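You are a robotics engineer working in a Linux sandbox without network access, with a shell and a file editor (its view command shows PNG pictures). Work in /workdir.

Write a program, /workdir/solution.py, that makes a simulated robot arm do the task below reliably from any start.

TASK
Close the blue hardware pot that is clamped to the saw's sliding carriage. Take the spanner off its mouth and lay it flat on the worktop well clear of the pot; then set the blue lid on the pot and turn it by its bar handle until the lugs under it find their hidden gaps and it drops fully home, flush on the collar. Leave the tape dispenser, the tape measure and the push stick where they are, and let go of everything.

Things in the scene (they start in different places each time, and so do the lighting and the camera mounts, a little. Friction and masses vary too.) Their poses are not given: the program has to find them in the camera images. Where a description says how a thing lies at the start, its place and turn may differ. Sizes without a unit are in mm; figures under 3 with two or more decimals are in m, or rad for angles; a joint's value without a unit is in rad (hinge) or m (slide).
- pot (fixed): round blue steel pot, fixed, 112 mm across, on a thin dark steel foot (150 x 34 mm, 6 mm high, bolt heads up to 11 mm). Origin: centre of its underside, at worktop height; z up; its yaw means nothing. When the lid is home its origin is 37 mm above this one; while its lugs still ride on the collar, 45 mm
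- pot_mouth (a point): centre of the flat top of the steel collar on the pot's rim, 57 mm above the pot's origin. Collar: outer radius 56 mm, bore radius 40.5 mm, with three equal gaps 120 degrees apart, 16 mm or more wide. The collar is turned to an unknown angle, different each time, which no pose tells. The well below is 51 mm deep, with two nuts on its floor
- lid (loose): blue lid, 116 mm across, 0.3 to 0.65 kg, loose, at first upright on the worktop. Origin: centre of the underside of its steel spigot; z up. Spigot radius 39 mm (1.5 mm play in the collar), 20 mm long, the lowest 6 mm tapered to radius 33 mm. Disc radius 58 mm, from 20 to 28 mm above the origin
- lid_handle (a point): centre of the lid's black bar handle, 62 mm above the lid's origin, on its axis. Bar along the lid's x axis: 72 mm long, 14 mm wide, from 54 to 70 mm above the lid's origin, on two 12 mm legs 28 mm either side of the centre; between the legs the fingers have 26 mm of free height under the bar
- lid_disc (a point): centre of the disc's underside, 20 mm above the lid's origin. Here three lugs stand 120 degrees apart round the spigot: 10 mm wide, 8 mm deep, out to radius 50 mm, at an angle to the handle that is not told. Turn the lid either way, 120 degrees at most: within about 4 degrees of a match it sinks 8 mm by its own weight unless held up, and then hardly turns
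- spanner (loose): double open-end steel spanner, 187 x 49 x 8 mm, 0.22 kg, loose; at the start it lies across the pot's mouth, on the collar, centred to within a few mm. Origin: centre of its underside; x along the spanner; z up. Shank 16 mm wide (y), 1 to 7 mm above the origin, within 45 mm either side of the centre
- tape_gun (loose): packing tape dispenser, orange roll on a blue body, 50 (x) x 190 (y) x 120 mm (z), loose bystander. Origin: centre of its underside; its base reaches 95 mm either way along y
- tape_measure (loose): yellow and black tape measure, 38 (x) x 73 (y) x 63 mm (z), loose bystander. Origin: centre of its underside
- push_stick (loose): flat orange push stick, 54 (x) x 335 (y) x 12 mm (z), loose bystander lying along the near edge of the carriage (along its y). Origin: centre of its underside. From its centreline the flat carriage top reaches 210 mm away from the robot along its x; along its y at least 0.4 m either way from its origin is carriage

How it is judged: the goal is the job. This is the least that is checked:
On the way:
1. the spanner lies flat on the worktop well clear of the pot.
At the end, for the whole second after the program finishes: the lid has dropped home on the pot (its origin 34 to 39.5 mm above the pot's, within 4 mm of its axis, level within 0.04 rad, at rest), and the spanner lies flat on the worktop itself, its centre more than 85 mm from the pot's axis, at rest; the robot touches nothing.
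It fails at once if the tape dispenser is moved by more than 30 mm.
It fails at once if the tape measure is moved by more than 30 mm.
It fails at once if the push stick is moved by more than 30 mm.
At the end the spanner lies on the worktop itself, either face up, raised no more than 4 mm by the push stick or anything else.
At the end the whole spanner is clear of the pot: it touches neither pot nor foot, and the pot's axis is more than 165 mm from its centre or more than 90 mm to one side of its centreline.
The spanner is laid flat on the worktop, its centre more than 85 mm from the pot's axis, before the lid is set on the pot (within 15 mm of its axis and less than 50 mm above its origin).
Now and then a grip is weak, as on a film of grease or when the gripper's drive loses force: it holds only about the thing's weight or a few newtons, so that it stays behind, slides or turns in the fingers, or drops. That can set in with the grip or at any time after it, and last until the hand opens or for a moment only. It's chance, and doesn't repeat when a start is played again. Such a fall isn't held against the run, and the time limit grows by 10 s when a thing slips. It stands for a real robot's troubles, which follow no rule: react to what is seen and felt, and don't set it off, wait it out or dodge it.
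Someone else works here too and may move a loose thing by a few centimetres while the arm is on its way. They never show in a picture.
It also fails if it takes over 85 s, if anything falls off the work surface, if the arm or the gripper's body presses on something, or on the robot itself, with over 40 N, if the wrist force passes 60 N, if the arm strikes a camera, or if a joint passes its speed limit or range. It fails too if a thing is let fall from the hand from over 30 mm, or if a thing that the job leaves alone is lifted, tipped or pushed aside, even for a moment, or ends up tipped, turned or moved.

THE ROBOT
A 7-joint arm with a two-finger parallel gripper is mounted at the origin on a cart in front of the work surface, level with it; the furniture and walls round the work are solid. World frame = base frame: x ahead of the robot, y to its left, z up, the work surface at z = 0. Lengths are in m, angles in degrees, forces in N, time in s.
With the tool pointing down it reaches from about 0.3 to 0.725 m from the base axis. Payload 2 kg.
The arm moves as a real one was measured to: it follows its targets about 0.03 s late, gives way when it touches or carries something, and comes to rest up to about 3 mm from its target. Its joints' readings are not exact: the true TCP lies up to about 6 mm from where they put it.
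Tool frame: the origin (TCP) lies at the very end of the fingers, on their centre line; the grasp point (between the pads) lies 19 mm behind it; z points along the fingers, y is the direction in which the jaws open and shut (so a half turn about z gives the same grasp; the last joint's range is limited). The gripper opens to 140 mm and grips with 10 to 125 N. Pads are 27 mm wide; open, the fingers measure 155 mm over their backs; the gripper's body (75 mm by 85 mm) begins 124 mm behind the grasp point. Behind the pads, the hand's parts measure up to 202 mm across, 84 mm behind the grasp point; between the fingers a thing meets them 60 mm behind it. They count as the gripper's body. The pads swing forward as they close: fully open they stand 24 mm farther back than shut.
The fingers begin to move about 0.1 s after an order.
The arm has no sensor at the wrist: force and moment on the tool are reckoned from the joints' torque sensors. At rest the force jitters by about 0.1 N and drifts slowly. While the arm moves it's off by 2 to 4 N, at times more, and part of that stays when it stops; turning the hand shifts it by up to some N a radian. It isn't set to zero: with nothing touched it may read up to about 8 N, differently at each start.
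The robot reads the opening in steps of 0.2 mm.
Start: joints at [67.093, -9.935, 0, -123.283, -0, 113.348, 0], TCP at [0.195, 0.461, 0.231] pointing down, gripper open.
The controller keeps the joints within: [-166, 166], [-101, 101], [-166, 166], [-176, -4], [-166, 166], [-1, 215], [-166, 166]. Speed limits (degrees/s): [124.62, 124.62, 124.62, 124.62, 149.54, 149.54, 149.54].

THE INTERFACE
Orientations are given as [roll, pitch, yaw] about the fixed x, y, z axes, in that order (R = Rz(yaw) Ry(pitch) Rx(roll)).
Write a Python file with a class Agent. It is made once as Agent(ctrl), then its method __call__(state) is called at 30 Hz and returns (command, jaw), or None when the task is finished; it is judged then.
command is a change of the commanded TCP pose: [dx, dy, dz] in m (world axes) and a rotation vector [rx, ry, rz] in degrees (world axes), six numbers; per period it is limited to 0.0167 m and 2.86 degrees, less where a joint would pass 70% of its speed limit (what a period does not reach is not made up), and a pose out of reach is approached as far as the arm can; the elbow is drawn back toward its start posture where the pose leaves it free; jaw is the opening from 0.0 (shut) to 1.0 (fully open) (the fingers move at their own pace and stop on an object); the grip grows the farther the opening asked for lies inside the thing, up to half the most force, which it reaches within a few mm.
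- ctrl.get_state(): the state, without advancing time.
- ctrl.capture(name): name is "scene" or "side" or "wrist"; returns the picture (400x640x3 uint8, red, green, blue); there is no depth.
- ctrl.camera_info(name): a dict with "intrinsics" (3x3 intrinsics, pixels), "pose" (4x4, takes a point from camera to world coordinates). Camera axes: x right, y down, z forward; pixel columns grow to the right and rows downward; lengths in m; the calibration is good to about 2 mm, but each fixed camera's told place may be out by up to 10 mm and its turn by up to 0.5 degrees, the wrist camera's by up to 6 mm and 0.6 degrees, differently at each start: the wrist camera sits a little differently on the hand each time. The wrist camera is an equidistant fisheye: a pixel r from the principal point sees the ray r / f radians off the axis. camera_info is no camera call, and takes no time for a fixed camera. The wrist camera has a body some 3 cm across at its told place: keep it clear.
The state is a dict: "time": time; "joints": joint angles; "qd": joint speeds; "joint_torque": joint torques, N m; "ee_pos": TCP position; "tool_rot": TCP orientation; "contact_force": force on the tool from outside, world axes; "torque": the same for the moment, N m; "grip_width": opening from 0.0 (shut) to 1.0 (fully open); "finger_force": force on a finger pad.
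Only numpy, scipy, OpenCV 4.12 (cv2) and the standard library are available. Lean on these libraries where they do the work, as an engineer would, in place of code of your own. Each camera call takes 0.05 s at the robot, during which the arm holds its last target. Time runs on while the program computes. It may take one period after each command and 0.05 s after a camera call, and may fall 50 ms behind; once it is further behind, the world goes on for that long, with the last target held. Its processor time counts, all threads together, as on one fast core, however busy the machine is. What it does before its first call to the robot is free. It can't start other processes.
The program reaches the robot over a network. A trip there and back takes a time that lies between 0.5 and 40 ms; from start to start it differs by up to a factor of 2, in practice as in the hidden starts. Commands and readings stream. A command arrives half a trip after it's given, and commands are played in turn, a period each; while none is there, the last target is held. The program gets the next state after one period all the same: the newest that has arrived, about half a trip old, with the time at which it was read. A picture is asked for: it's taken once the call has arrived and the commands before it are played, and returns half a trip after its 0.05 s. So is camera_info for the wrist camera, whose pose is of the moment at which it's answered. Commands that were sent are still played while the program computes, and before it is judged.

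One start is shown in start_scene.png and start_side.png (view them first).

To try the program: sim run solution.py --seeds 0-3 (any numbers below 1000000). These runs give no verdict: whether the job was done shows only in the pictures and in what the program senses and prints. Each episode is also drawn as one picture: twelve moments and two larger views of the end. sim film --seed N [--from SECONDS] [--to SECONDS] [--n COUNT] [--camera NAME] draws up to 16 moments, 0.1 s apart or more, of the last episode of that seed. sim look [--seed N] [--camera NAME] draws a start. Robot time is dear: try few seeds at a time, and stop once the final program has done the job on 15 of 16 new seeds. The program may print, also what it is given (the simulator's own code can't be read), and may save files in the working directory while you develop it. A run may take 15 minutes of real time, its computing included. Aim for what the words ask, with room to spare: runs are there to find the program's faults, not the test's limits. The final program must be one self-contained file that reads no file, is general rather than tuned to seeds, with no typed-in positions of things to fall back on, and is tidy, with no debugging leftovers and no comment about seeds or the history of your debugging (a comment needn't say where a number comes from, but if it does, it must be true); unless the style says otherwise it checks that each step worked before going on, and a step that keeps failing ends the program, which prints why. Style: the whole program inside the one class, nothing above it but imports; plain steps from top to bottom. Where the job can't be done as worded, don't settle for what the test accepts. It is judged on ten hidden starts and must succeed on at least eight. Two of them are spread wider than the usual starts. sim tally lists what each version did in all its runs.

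View /workdir/start_scene.png

View /workdir/start_side.png

```bash
cd /workdir; ls -la; sim --help; sim run --help; sim look --help; sim film --help; nproc; python3 -V
```

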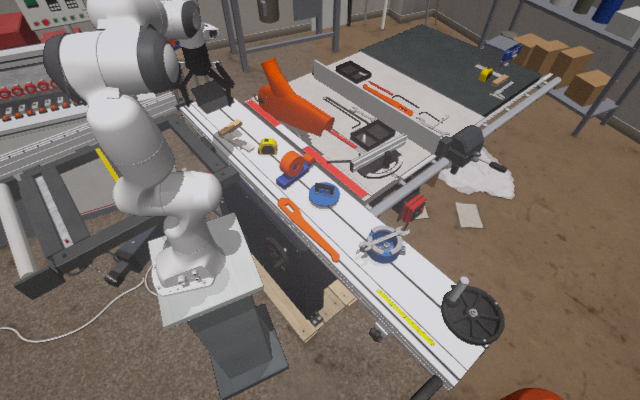

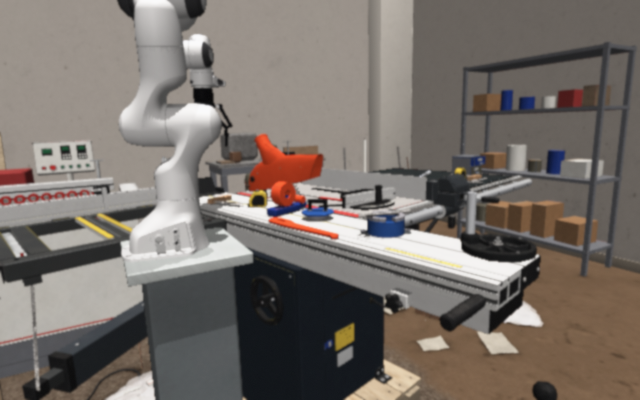

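```text
total 728
drwxr-xr-x  3 agent agent   4096 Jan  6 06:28 .
drwxr-xr-x 23 root  root    4096 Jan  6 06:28 ..
drwxr-xr-x  2 agent agent   4096 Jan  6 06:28 pics
-rw-r--r--  1 agent agent 447978 Jan  1  1970 start_scene.png
-rw-r--r--  1 agent agent 278541 Jan  1  1970 start_side.png
usage: sim [-h] {run,look,film,tally} ...

positional arguments:
  {run,look,film,tally}

options:
  -h, --help            show this help message and exit
usage: sim run [-h] [--seeds SEEDS] [--film] program

positional arguments:
  program

options:
  -h, --help     show this help message and exit
  --seeds SEEDS
  --film
usage: sim look [-h] [--seed SEED] [--camera CAMERA]

options:
  -h, --help       show this help message and exit
  --seed SEED
  --camera CAMERA
usage: sim film [-h] [--seed SEED] [--from START] [--to STOP] [--n N]
                [--camera CAMERA]

options:
  -h, --help       show this help message and exit
  --seed SEED
  --from START
  --to STOP
  --n N
  --camera CAMERA
4
Python 3.13.15
```

```bash
cd /workdir; for s in 0 1 2 3 4 5; do sim look --seed $s --camera scene; done; sim look --seed 0 --camera wrist; ls pics; sim tally
```

```text
picture: /workdir/pics/look_1.png
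picture: /workdir/pics/look_2.png
picture: /workdir/pics/look_3.png
picture: /workdir/pics/look_4.png
picture: /workdir/pics/look_5.png
picture: /workdir/pics/look_6.png
picture: /workdir/pics/look_7.png
look_1.png
look_2.png
look_3.png
look_4.png
look_5.png
look_6.png
look_7.png
no runs yet
```

```bash
cd /workdir; python3 -c "
import cv2,numpy as np
ims=[cv2.imread(f'pics/look_{i}.png') for i in range(1,8)]
print([i.shape for i in ims])
cv2.imwrite('m.png',np.vstack([np.hstack(ims[0:2]),np.hstack(ims[2:4]),np.hstack(ims[4:6])]))
"
```

View /workdir/m.png

View /workdir/pics/look_7.png

```text
[(400, 640, 3), (400, 640, 3), (400, 640, 3), (400, 640, 3), (400, 640, 3), (400, 640, 3), (400, 640, 3)]
```

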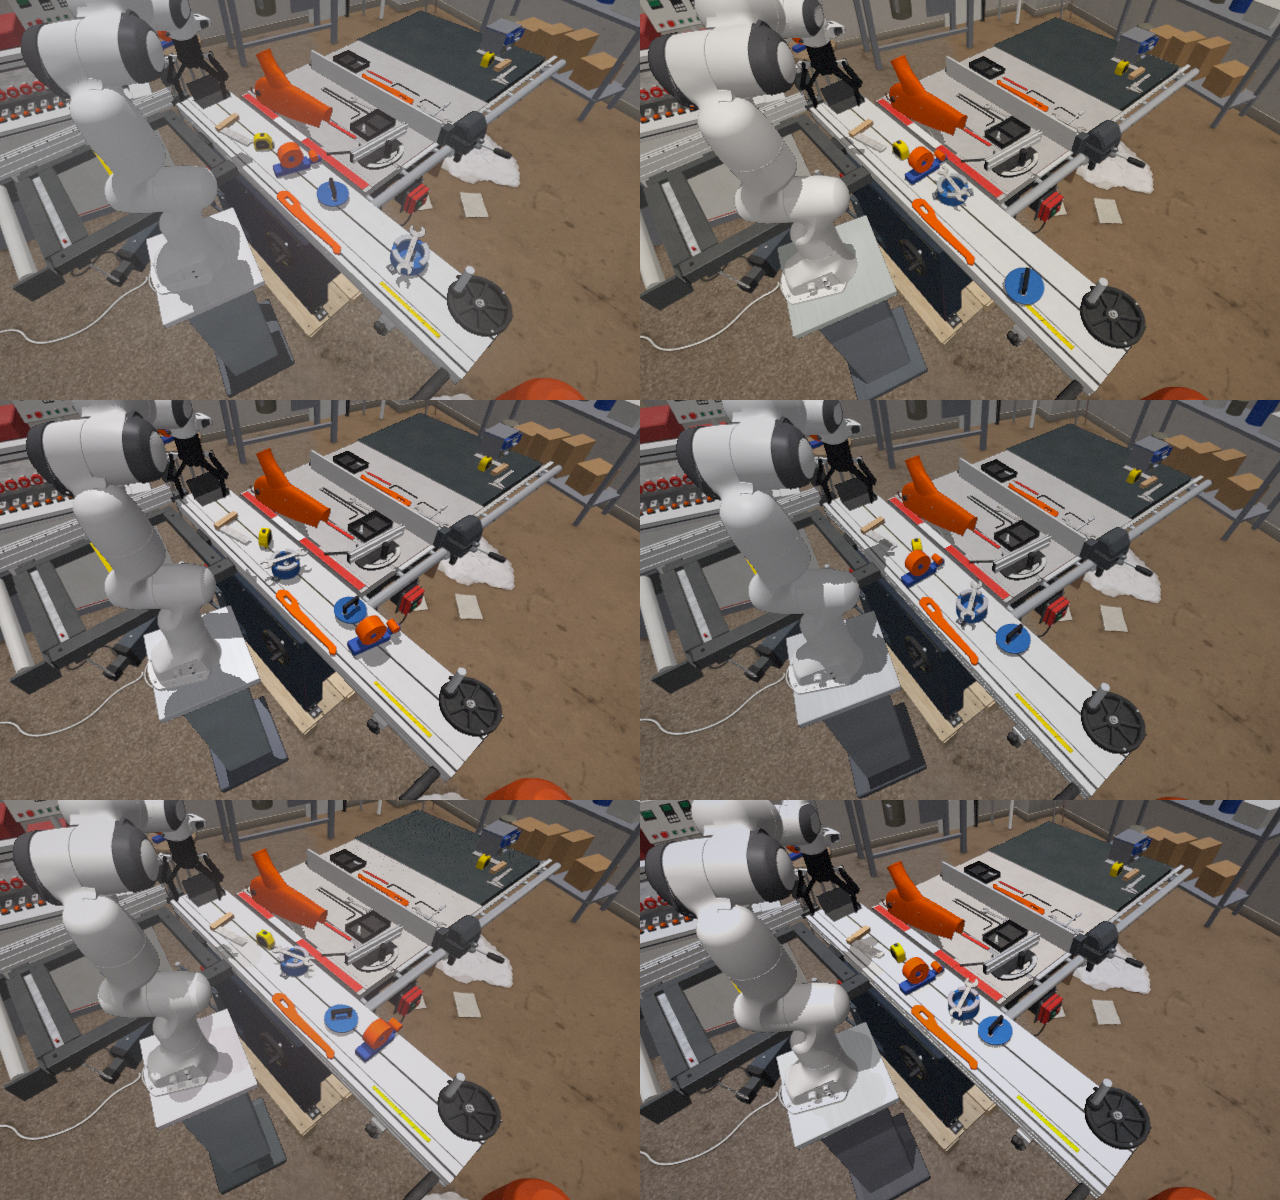

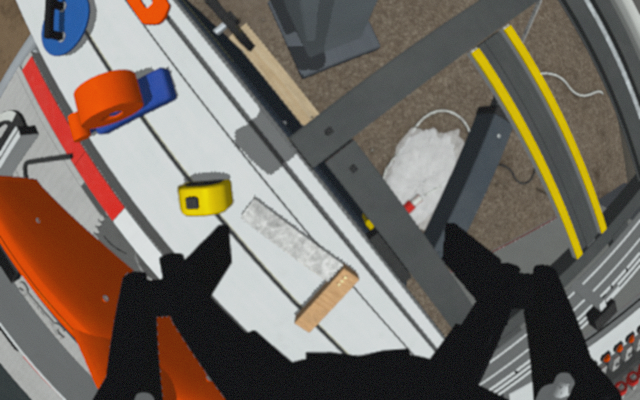

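```bash
cd /workdir; mkdir -p dev; cat > dev/p0.py <<'E'
import numpy as np, cv2, pickle
np.set_printoptions(precision=4,suppress=True)
class Agent:
    def __init__(s,ctrl):
        s.c=ctrl
        print(ctrl.get_state())
        d={}
        for n in ('scene','side','wrist'):
            i=ctrl.camera_info(n); print(n,i); d[n]=(ctrl.capture(n),i)
        d['state']=ctrl.get_state()
        print(d['state'])
        pickle.dump(d,open('/workdir/dev/p0.pkl','wb'))
    def __call__(s,st):
        return None
E
sim run dev/p0.py --seeds 0; ls dev pics
```

```text
seed 0: ran (1.52 s)
  peaks (forces smoothed over 0.04 s; joint_speed as a share of its limit): {'wrist_N': 0.02, 'joint_speed': 0.0}
  printed:
    {'time': 0.0, 'joints': array([  67.0813,   -9.9854,    0.0007, -123.4355,   -0.0059,  113.3801,
              0.0019]), 'qd': array([-0.0428, -0.0123, -0.0265,  0.0121,  0.0267,  0.0645,  0.0055]), 'joint_torque': array([  0.5773, -26.9963,   0.3964,  25.1581,   0.8853,   2.5061,
             0.012 ]), 'ee_pos': array([0.1944, 0.4597, 0.2304]), 'tool_rot': array([179.9944,   0.07  ,  67.0825]), 'contact_force': array([ 1.437 ,  1.3019, -2.0875]), 'torque': array([ 0.1575, -0.3268, -0.0967]), 'finger_force': 0.0, 'grip_width': 0.9997499999999999}
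    scene {'intrinsics': array([[345.2228,   0.    , 322.2794],
           [  0.    , 345.2228, 198.3457],
           [  0.    ,   0.    ,   1.    ]]), 'pose': array([[ 0.894 , -0.357 ,  0.271 ,  0.1099],
           [-0.4475, -0.6775,  0.5838, -0.6779],
           [-0.0248, -0.6431, -0.7653,  0.9595],
           [ 0.    ,  0.    ,  0.    ,  1.    ]])}
    side {'intrinsics': array([[395.4084,   0.    , 323.3826],
           [  0.    , 395.4084, 199.2602],
           [  0.    ,   0.    ,   1.    ]]), 'pose': array([[ 0.8744, -0.1143,  0.4716, -0.1821],
           [-0.4845, -0.1536,  0.8612, -1.1293],
           [-0.026 , -0.9815, -0.1897,  0.3161],
           [ 0.    ,  0.    ,  0.    ,  1.    ]])}
    wrist {'intrinsics': array([[332.135 ,   0.    , 324.163 ],
           [  0.    , 332.135 , 196.4737],
           [  0.    ,   0.    ,   1.    ]]), 'pose': array([[-0.9213,  0.3802,  0.0812,  0.1728],
           [ 0.3888,  0.9007,  0.194 ,  0.3922],
           [ 0.0006,  0.2103, -0.9776,  0.4539],
           [ 0.    ,  0.    ,  0.    ,  1.    ]])}
    {'time': 0.2167, 'joints': array([  67.083 ,   -9.9843,   -0.0027, -123.4369,   -0.0048,  113.3822,
              0.0006]), 'qd': array([-0.0139, -0.0297, -0.0093, -0.0161, -0.0847,  0.0094,  0.0093]), 'joint_torque': array([  0.5876, -27.0128,   0.3512,  25.214 ,   0.8719,   2.5192,
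            -0.0495]), 'ee_pos': array([0.1944, 0.4597, 0.2304]), 'tool_rot': array([179.9961,   0.0704,  67.0817]), 'contact_force': array([ 1.3908,  1.2626, -2.0708]), 'torque': array([ 0.162 , -0.3106, -0.1039]), 'finger_force': 0.0, 'grip_width': 0.9997499999999999}
1 run
dev:
p0.pkl
p0.py

pics:
look_1.png
look_2.png
look_3.png
look_4.png
look_5.png
look_6.png
look_7.png
```

```bash
cd /workdir; cat > dev/util.py <<'E'
import numpy as np, cv2, pickle
np.set_printoptions(precision=4,suppress=True,linewidth=160)
def proj(info,P,fish):
    T=info['pose'];K=info['intrinsics']
    c=(P-T[:3,3])@T[:3,:3]
    if fish:
        r=np.hypot(c[...,0],c[...,1]);th=np.arctan2(r,c[...,2]);u=c[...,:2]*(th/np.maximum(r,1e-9))[...,None]
    else: u=c[...,:2]/c[...,2:]
    return u*K[0,0]+K[:2,2]
def ortho(img,info,fish,z,x0,x1,y0,y1,res):
    # rows: x decreasing ; cols: y decreasing
    xs=np.arange(x1,x0,-res);ys=np.arange(y1,y0,-res)
    X,Y=np.meshgrid(xs,ys,indexing='ij')
    u=proj(info,np.stack([X,Y,np.full_like(X,z)],-1),fish).astype(np.float32)
    return cv2.remap(img,u[...,0],u[...,1],cv2.INTER_LINEAR)
def grid(o,x1,y1,res,step=0.1):
    o=o.copy()
    for x in np.arange(0,1,step):
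        r=int((x1-x)/res); cv2.line(o,(0,r),(12,r),(0,255,0));cv2.putText(o,'%.1f'%x,(14,r+4),0,.4,(0,255,0))
    for y in np.arange(-1,1,step):
        c=int((y1-y)/res); cv2.line(o,(c,0),(c,12),(0,255,0));cv2.putText(o,'%.1f'%y,(c-12,24),0,.4,(0,255,0))
    return o
E
cd dev; python3 -c "
from util import *
d=pickle.load(open('p0.pkl','rb'))
o=ortho(*d['scene'],False,0,0.1,0.8,-0.8,0.7,0.001)
cv2.imwrite('../m.png',grid(o,.8,.7,.001)[...,::-1])"
```

View /workdir/m.png

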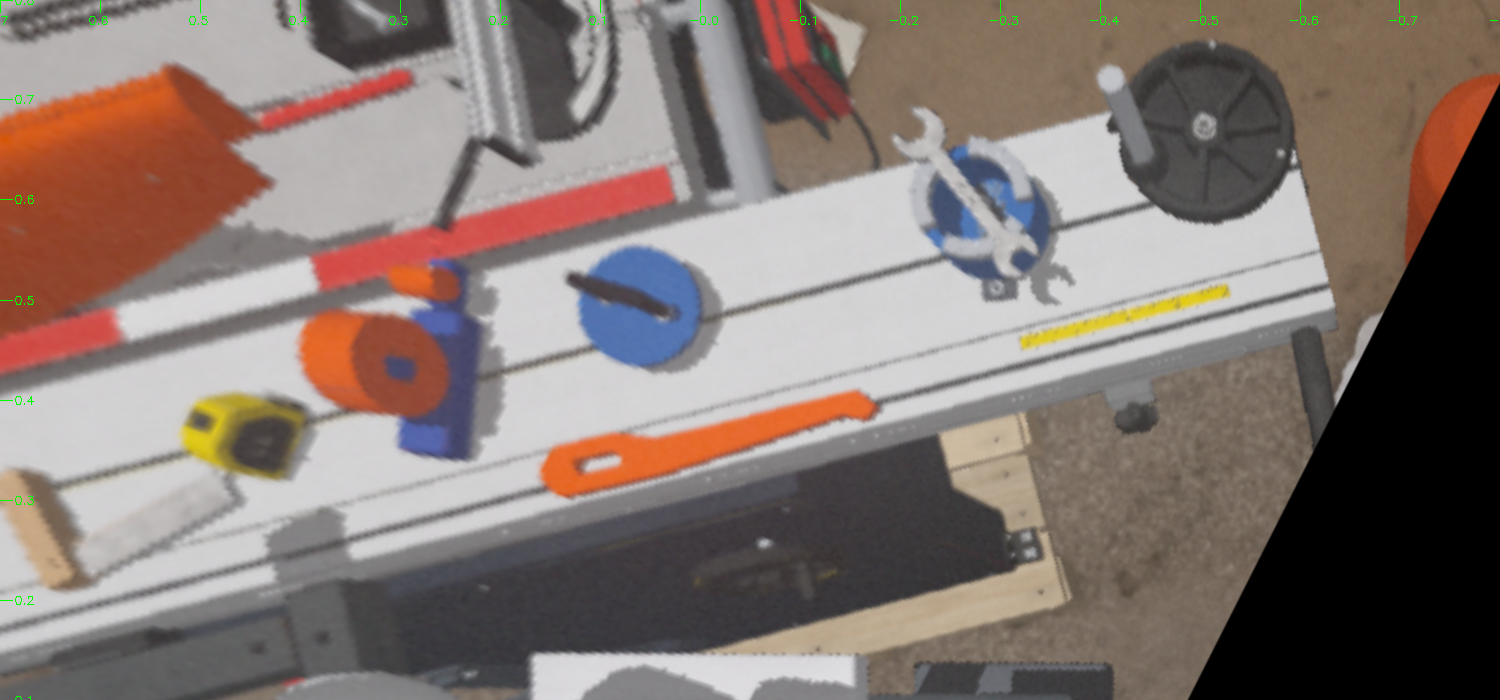

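```bash
cd /workdir; mkdir -p dev/data; cat > dev/p1.py <<'E'
import numpy as np, cv2, pickle, time, os
from scipy.spatial.transform import Rotation as Rot
np.set_printoptions(precision=4,suppress=True)
class Agent:
    def __init__(s,ctrl):
        s.c=ctrl; s.st=ctrl.get_state(); s.jaw=1.; s.g=s.run(); s.d=[]; s.log=[]
        s.p=s.st['ee_pos'].copy(); s.yaw=s.st['tool_rot'][2]
    def __call__(s,st):
        s.st=st; s.log.append(st)
        return next(s.g,None)
    def move(s,p,yaw,v=0.3):
        d=np.array(p)-s.p; dy=yaw-s.yaw
        n=int(30*max(1.57*np.linalg.norm(d)/v,1.57*abs(dy)/70,0.3))
        for k in np.diff((1-np.cos(np.linspace(0,np.pi,n+1)))/2):
            yield np.r_[d*k,0,0,dy*k],s.jaw
        s.p=np.array(p);s.yaw=yaw
        for i in range(8): yield np.zeros(6),s.jaw
        print(s.st['time'],s.st['ee_pos']-s.p,s.st['tool_rot'],s.st['contact_force'],s.st['joints'])
    def snap(s,n='wrist'):
        s.d.append((n,s.c.capture(n),s.c.camera_info(n),s.st))
    def run(s):
        s.snap('scene'); s.snap()
        yield from s.move([0.55,0,0.30],0)
        s.snap(); s.snap('scene')
        pickle.dump((s.d,s.log),open('/workdir/dev/data/s%d.pkl'%len(os.listdir('/workdir/dev/data')),'wb'))
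E
sim run dev/p1.py --seeds 0-7; ls dev/data
```

```text
seed 0: ran (4.91 s)
  peaks (forces smoothed over 0.04 s; joint_speed as a share of its limit): {'wrist_N': 0.89, 'joint_speed': 0.19}
  printed:
    3.45 [ 0.0004  0.     -0.0002] [179.8231  -0.0976  -0.0912] [ 5.0701 -3.5113 -2.4279] [  19.3137   -2.5684  -18.7722 -104.7979   -1.0285  102.4597    0.8708]
seed 1: ran (4.93 s)
  peaks (forces smoothed over 0.04 s; joint_speed as a share of its limit): {'wrist_N': 0.89, 'joint_speed': 0.19}
  printed:
    3.4583 [ 0.0004  0.     -0.0002] [179.8221  -0.0976  -0.0884] [-5.678  -1.3101 -0.0325] [  19.371    -2.5697  -18.8279 -104.7979   -1.0323  102.4591    0.8705]
seed 2: ran (4.94 s)
  peaks (forces smoothed over 0.04 s; joint_speed as a share of its limit): {'wrist_N': 0.89, 'joint_speed': 0.19}
  printed:
    3.4583 [ 0.0004  0.     -0.0002] [179.821   -0.0985  -0.0895] [-0.3753 -1.4595 -1.836 ] [  19.3706   -2.5675  -18.8279 -104.7971   -1.0328  102.4612    0.8712]
seed 3: ran (4.98 s)
  peaks (forces smoothed over 0.04 s; joint_speed as a share of its limit): {'wrist_N': 0.89, 'joint_speed': 0.19}
  printed:
    3.475 [ 0.0004  0.0001 -0.0002] [179.8208  -0.095   -0.0826] [ 0.3967 -1.6673 -0.2632] [  19.4305   -2.5665  -18.8826 -104.7976   -1.035   102.46      0.8701]
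seed 4: ran (4.97 s)
  peaks (forces smoothed over 0.04 s; joint_speed as a share of its limit): {'wrist_N': 0.89, 'joint_speed': 0.19}
  printed:
    3.475 [ 0.0004  0.0001 -0.0002] [179.8237  -0.0951  -0.0886] [-0.5283  3.7428 -0.2467] [  19.3711   -2.5677  -18.827  -104.8002   -1.03    102.4609    0.8712]
seed 5: ran (4.9 s)
  peaks (forces smoothed over 0.04 s; joint_speed as a share of its limit): {'wrist_N': 0.88, 'joint_speed': 0.19}
  printed:
    3.4417 [ 0.0004  0.     -0.0002] [179.8224  -0.099   -0.0945] [ 2.0769 -2.9431 -1.0641] [  19.3131   -2.5666  -18.7719 -104.7947   -1.0286  102.4595    0.8738]
seed 6: ran (4.92 s)
  peaks (forces smoothed over 0.04 s; joint_speed as a share of its limit): {'wrist_N': 0.88, 'joint_speed': 0.19}
  printed:
    3.45 [ 0.0004  0.0001 -0.0002] [179.8236  -0.0975  -0.0888] [ 2.1195 -1.9767 -0.262 ] [  19.3136   -2.5709  -18.7687 -104.8019   -1.0286  102.4612    0.8719]
seed 7: ran (4.93 s)
  peaks (forces smoothed over 0.04 s; joint_speed as a share of its limit): {'wrist_N': 0.89, 'joint_speed': 0.19}
  printed:
    3.4583 [ 0.0004  0.0001 -0.0002] [179.8222  -0.1007  -0.0883] [ 0.2693 -4.0217 -0.4   ] [  19.373    -2.569   -18.8271 -104.7935   -1.0321  102.4584    0.8731]
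seed 0 drawn, picture: /workdir/pics/film_9_0.png
seed 1 drawn, picture: /workdir/pics/film_9_1.png
seed 2 drawn, picture: /workdir/pics/film_9_2.png
seed 3 drawn, picture: /workdir/pics/film_9_3.png
seed 4 drawn, picture: /workdir/pics/film_9_4.png
seed 5 drawn, picture: /workdir/pics/film_9_5.png
seed 6 drawn, picture: /workdir/pics/film_9_6.png
seed 7 drawn, picture: /workdir/pics/film_9_7.png
8 run
s0.pkl
s1.pkl
s2.pkl
s3.pkl
s4.pkl
s5.pkl
s6.pkl
s7.pkl
```

```bash
cd /workdir/dev; python3 -c "
from util import *
a=[];b=[]
for i in range(8):
    d,l=pickle.load(open(f'data/s{i}.pkl','rb'))
    a.append(d[2][1]); b.append(grid(ortho(d[2][1],d[2][2],True,0,0.25,0.75,-0.6,0.6,0.0015),.75,.6,.0015))
t=lambda a:np.vstack([np.hstack(a[i:i+2]) for i in range(0,8,2)])[...,::-1]
cv2.imwrite('../m.png',t(a));cv2.imwrite('../m2.png',t(b))"
```

View /workdir/m.png

View /workdir/m2.png

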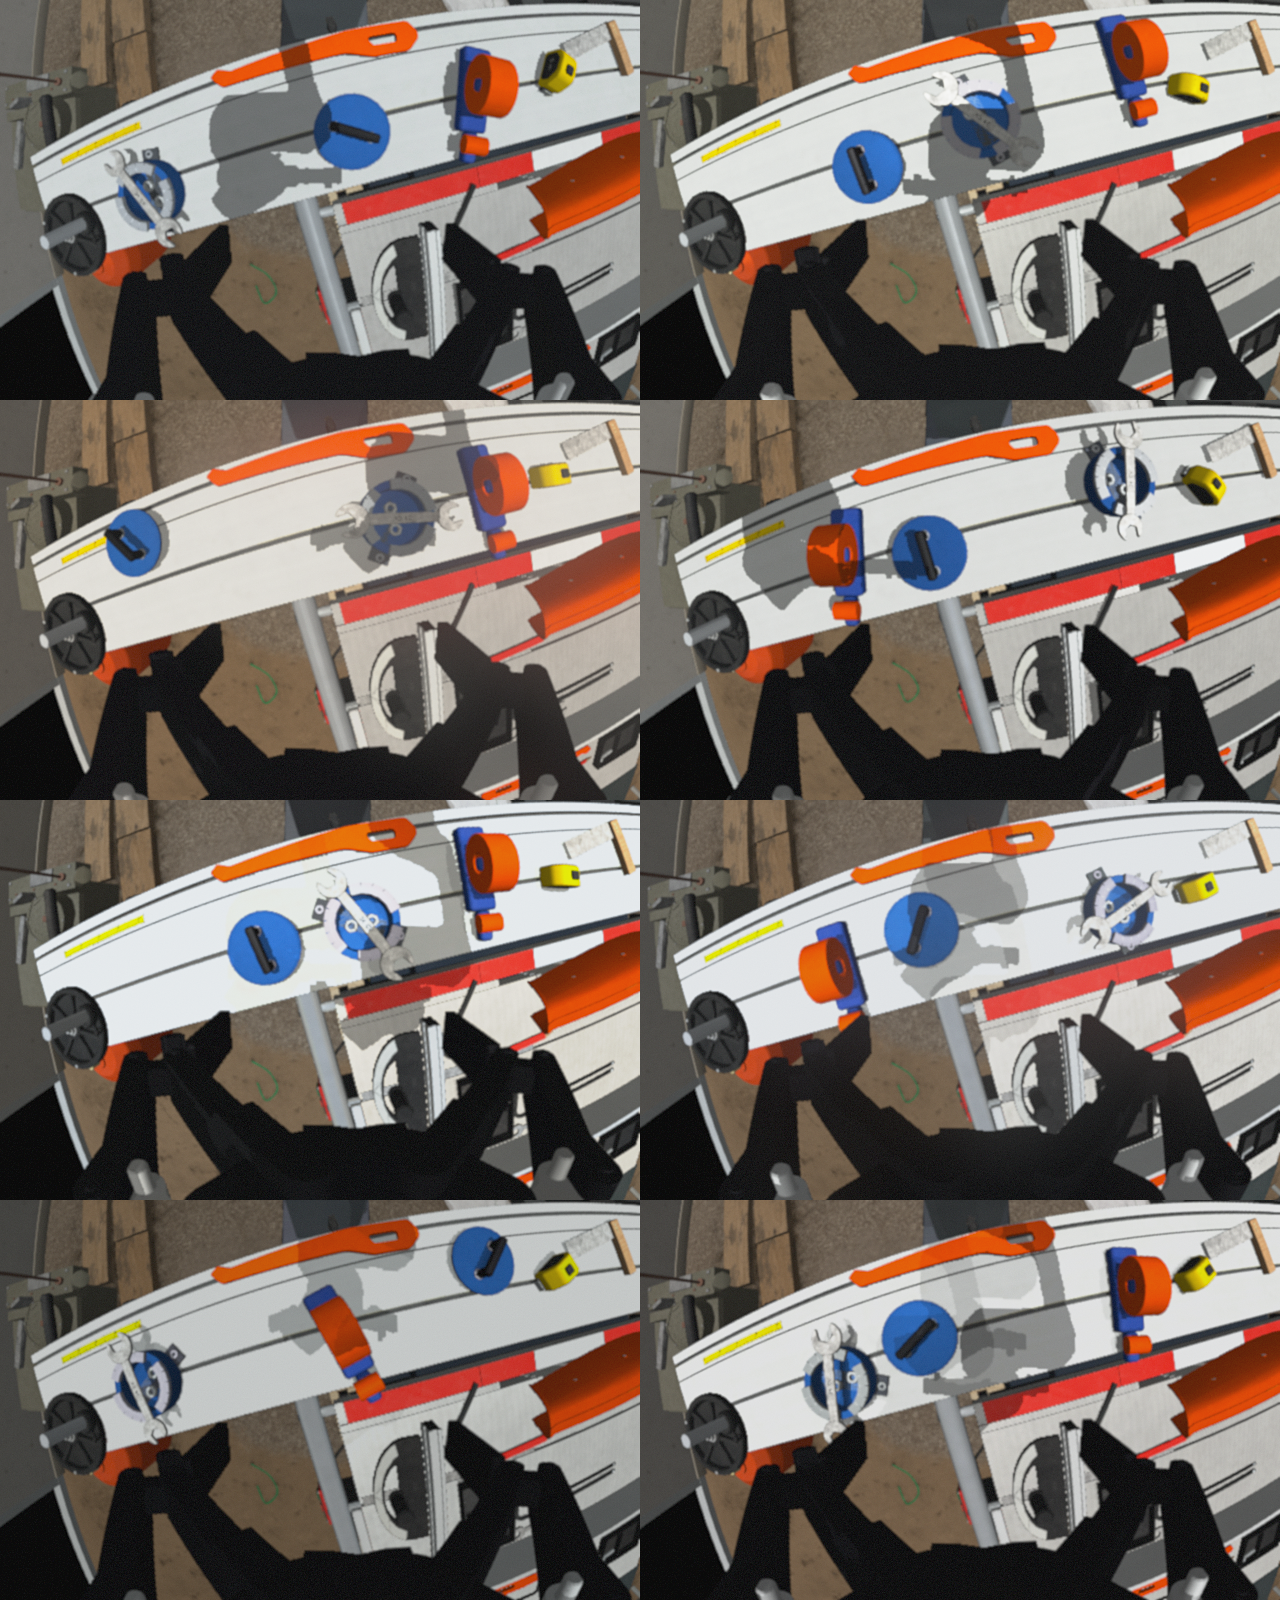

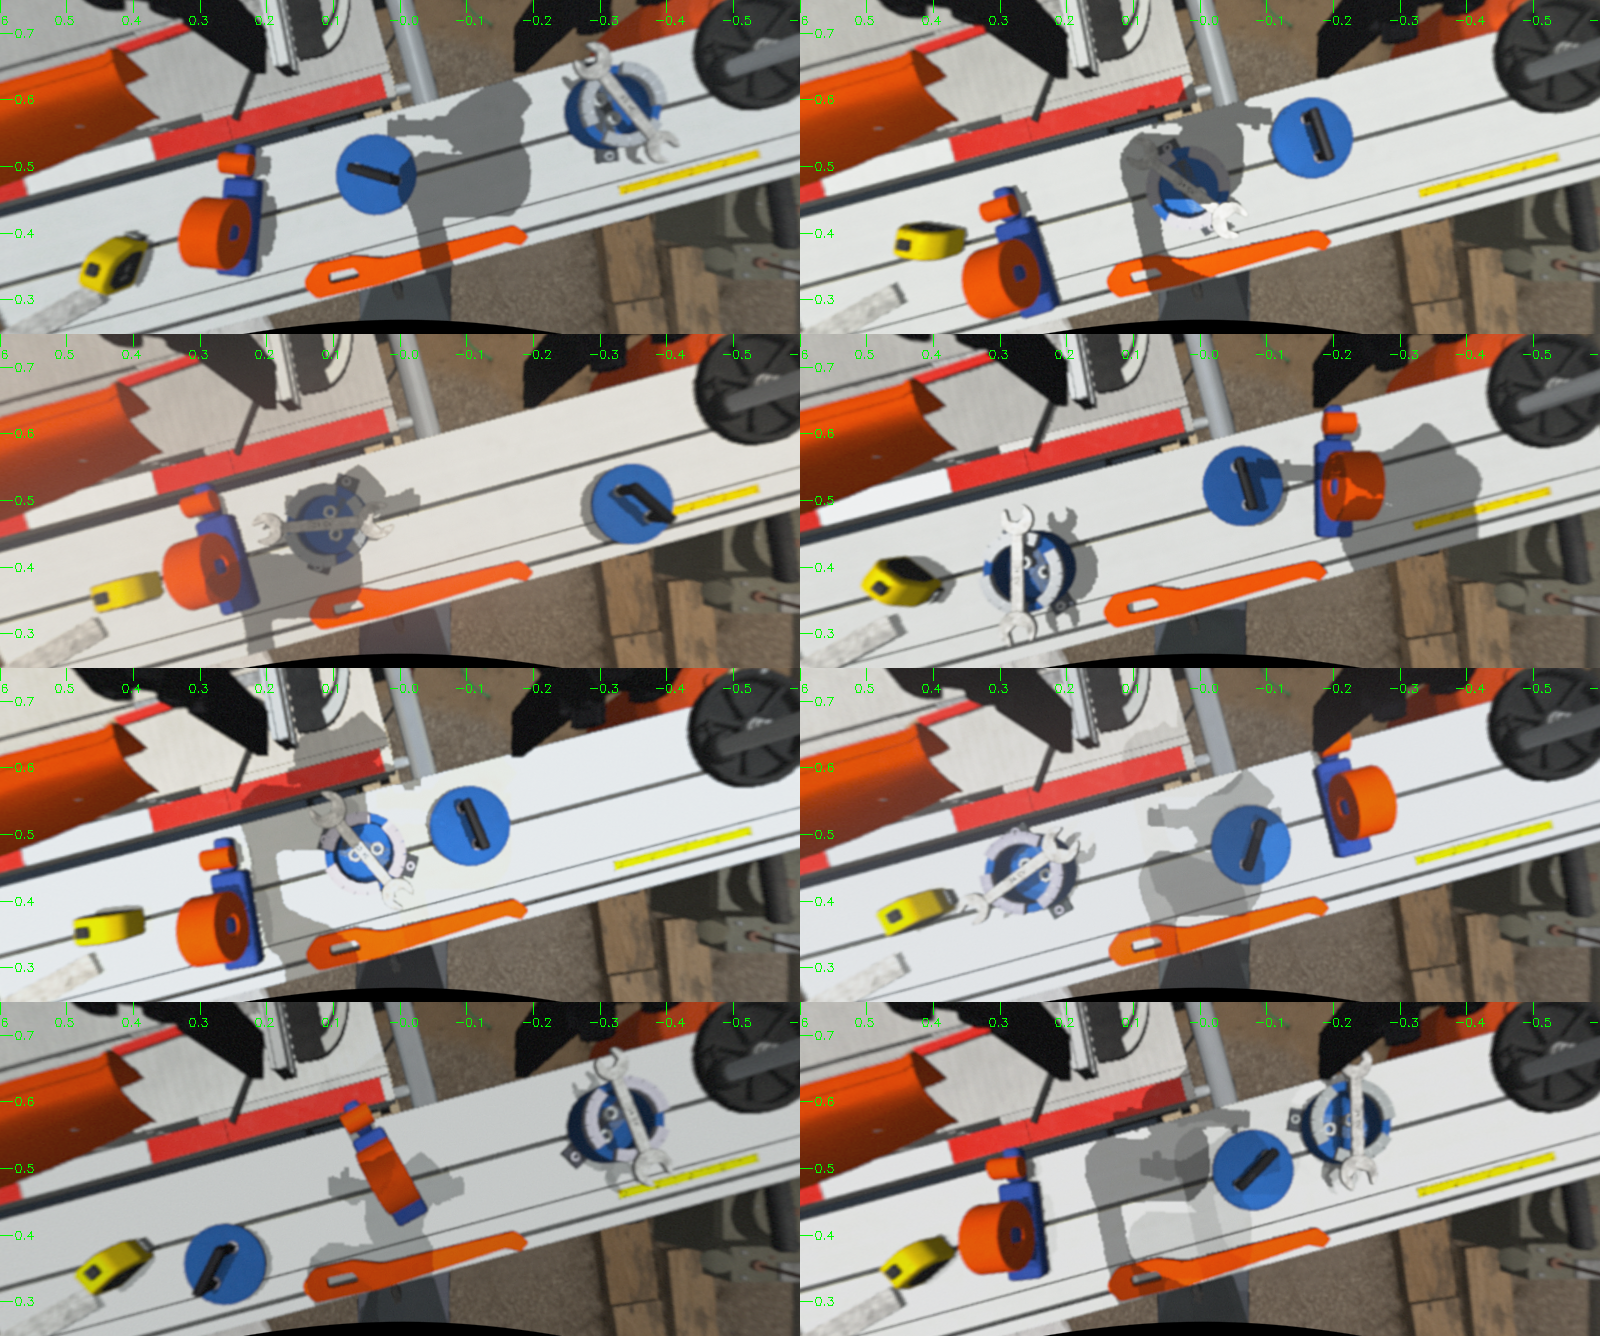

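```bash
cd /workdir/dev; python3 -c "
from util import *
a=[];b=[]
for i in range(8):
    d,l=pickle.load(open(f'data/s{i}.pkl','rb'))
    o=ortho(d[2][1],d[2][2],True,0.03,0.25,0.75,-0.6,0.6,0.0015)
    f=cv2.GaussianBlur(o,(0,0),1).astype(float);R,G,B=f[...,0],f[...,1],f[...,2]
    bl=(B-R)/(B+R+20)
    h=(G-R)/np.maximum(B-R,1)
    a.append(np.clip(bl*500,0,255).astype('u1'))
    c=cv2.applyColorMap(np.clip(h*300,0,255).astype('u1'),cv2.COLORMAP_JET);c[bl<0.13]=0;b.append(c)
    st=d[2][3];T=d[2][2]['pose']
    from scipy.spatial.transform import Rotation as Rot
    Rt=Rot.from_euler('xyz',st['tool_rot'],degrees=True).as_matrix()
    print(Rt.T@(T[:3,3]-st['ee_pos']),Rot.from_matrix(Rt.T@T[:3,:3]).as_euler('xyz',degrees=True),d[2][2]['intrinsics'].ravel()[[0,2,5]])
t=lambda a:np.vstack([np.hstack(a[i:i+2]) for i in range(0,8,2)])
cv2.imwrite('../m.png',t(a));cv2.imwrite('../m2.png',t(b))"
```

View /workdir/m.png

View /workdir/m2.png

```text
[-0.071   0.0067 -0.2235] [-12.2119   0.0454 -89.9978] [332.135  324.163  196.4737]
[-0.071   0.0068 -0.2235] [-12.2143   0.0484 -89.9891] [332.135  324.163  196.4737]
[-0.071   0.0068 -0.2235] [-12.2117   0.0471 -89.9932] [332.135  324.163  196.4737]
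[-0.071   0.0068 -0.2235] [-12.2108   0.0482 -89.9923] [332.135  324.163  196.4737]
[-0.071   0.0067 -0.2234] [-12.2105   0.0461 -89.9973] [332.135  324.163  196.4737]
[-0.071   0.0068 -0.2235] [-12.2142   0.0456 -89.9915] [332.135  324.163  196.4737]
[-0.071   0.0068 -0.2235] [-12.212    0.0448 -89.9945] [332.135  324.163  196.4737]
[-0.071   0.0067 -0.2234] [-12.2089   0.0463 -89.9945] [332.135  324.163  196.4737]
```

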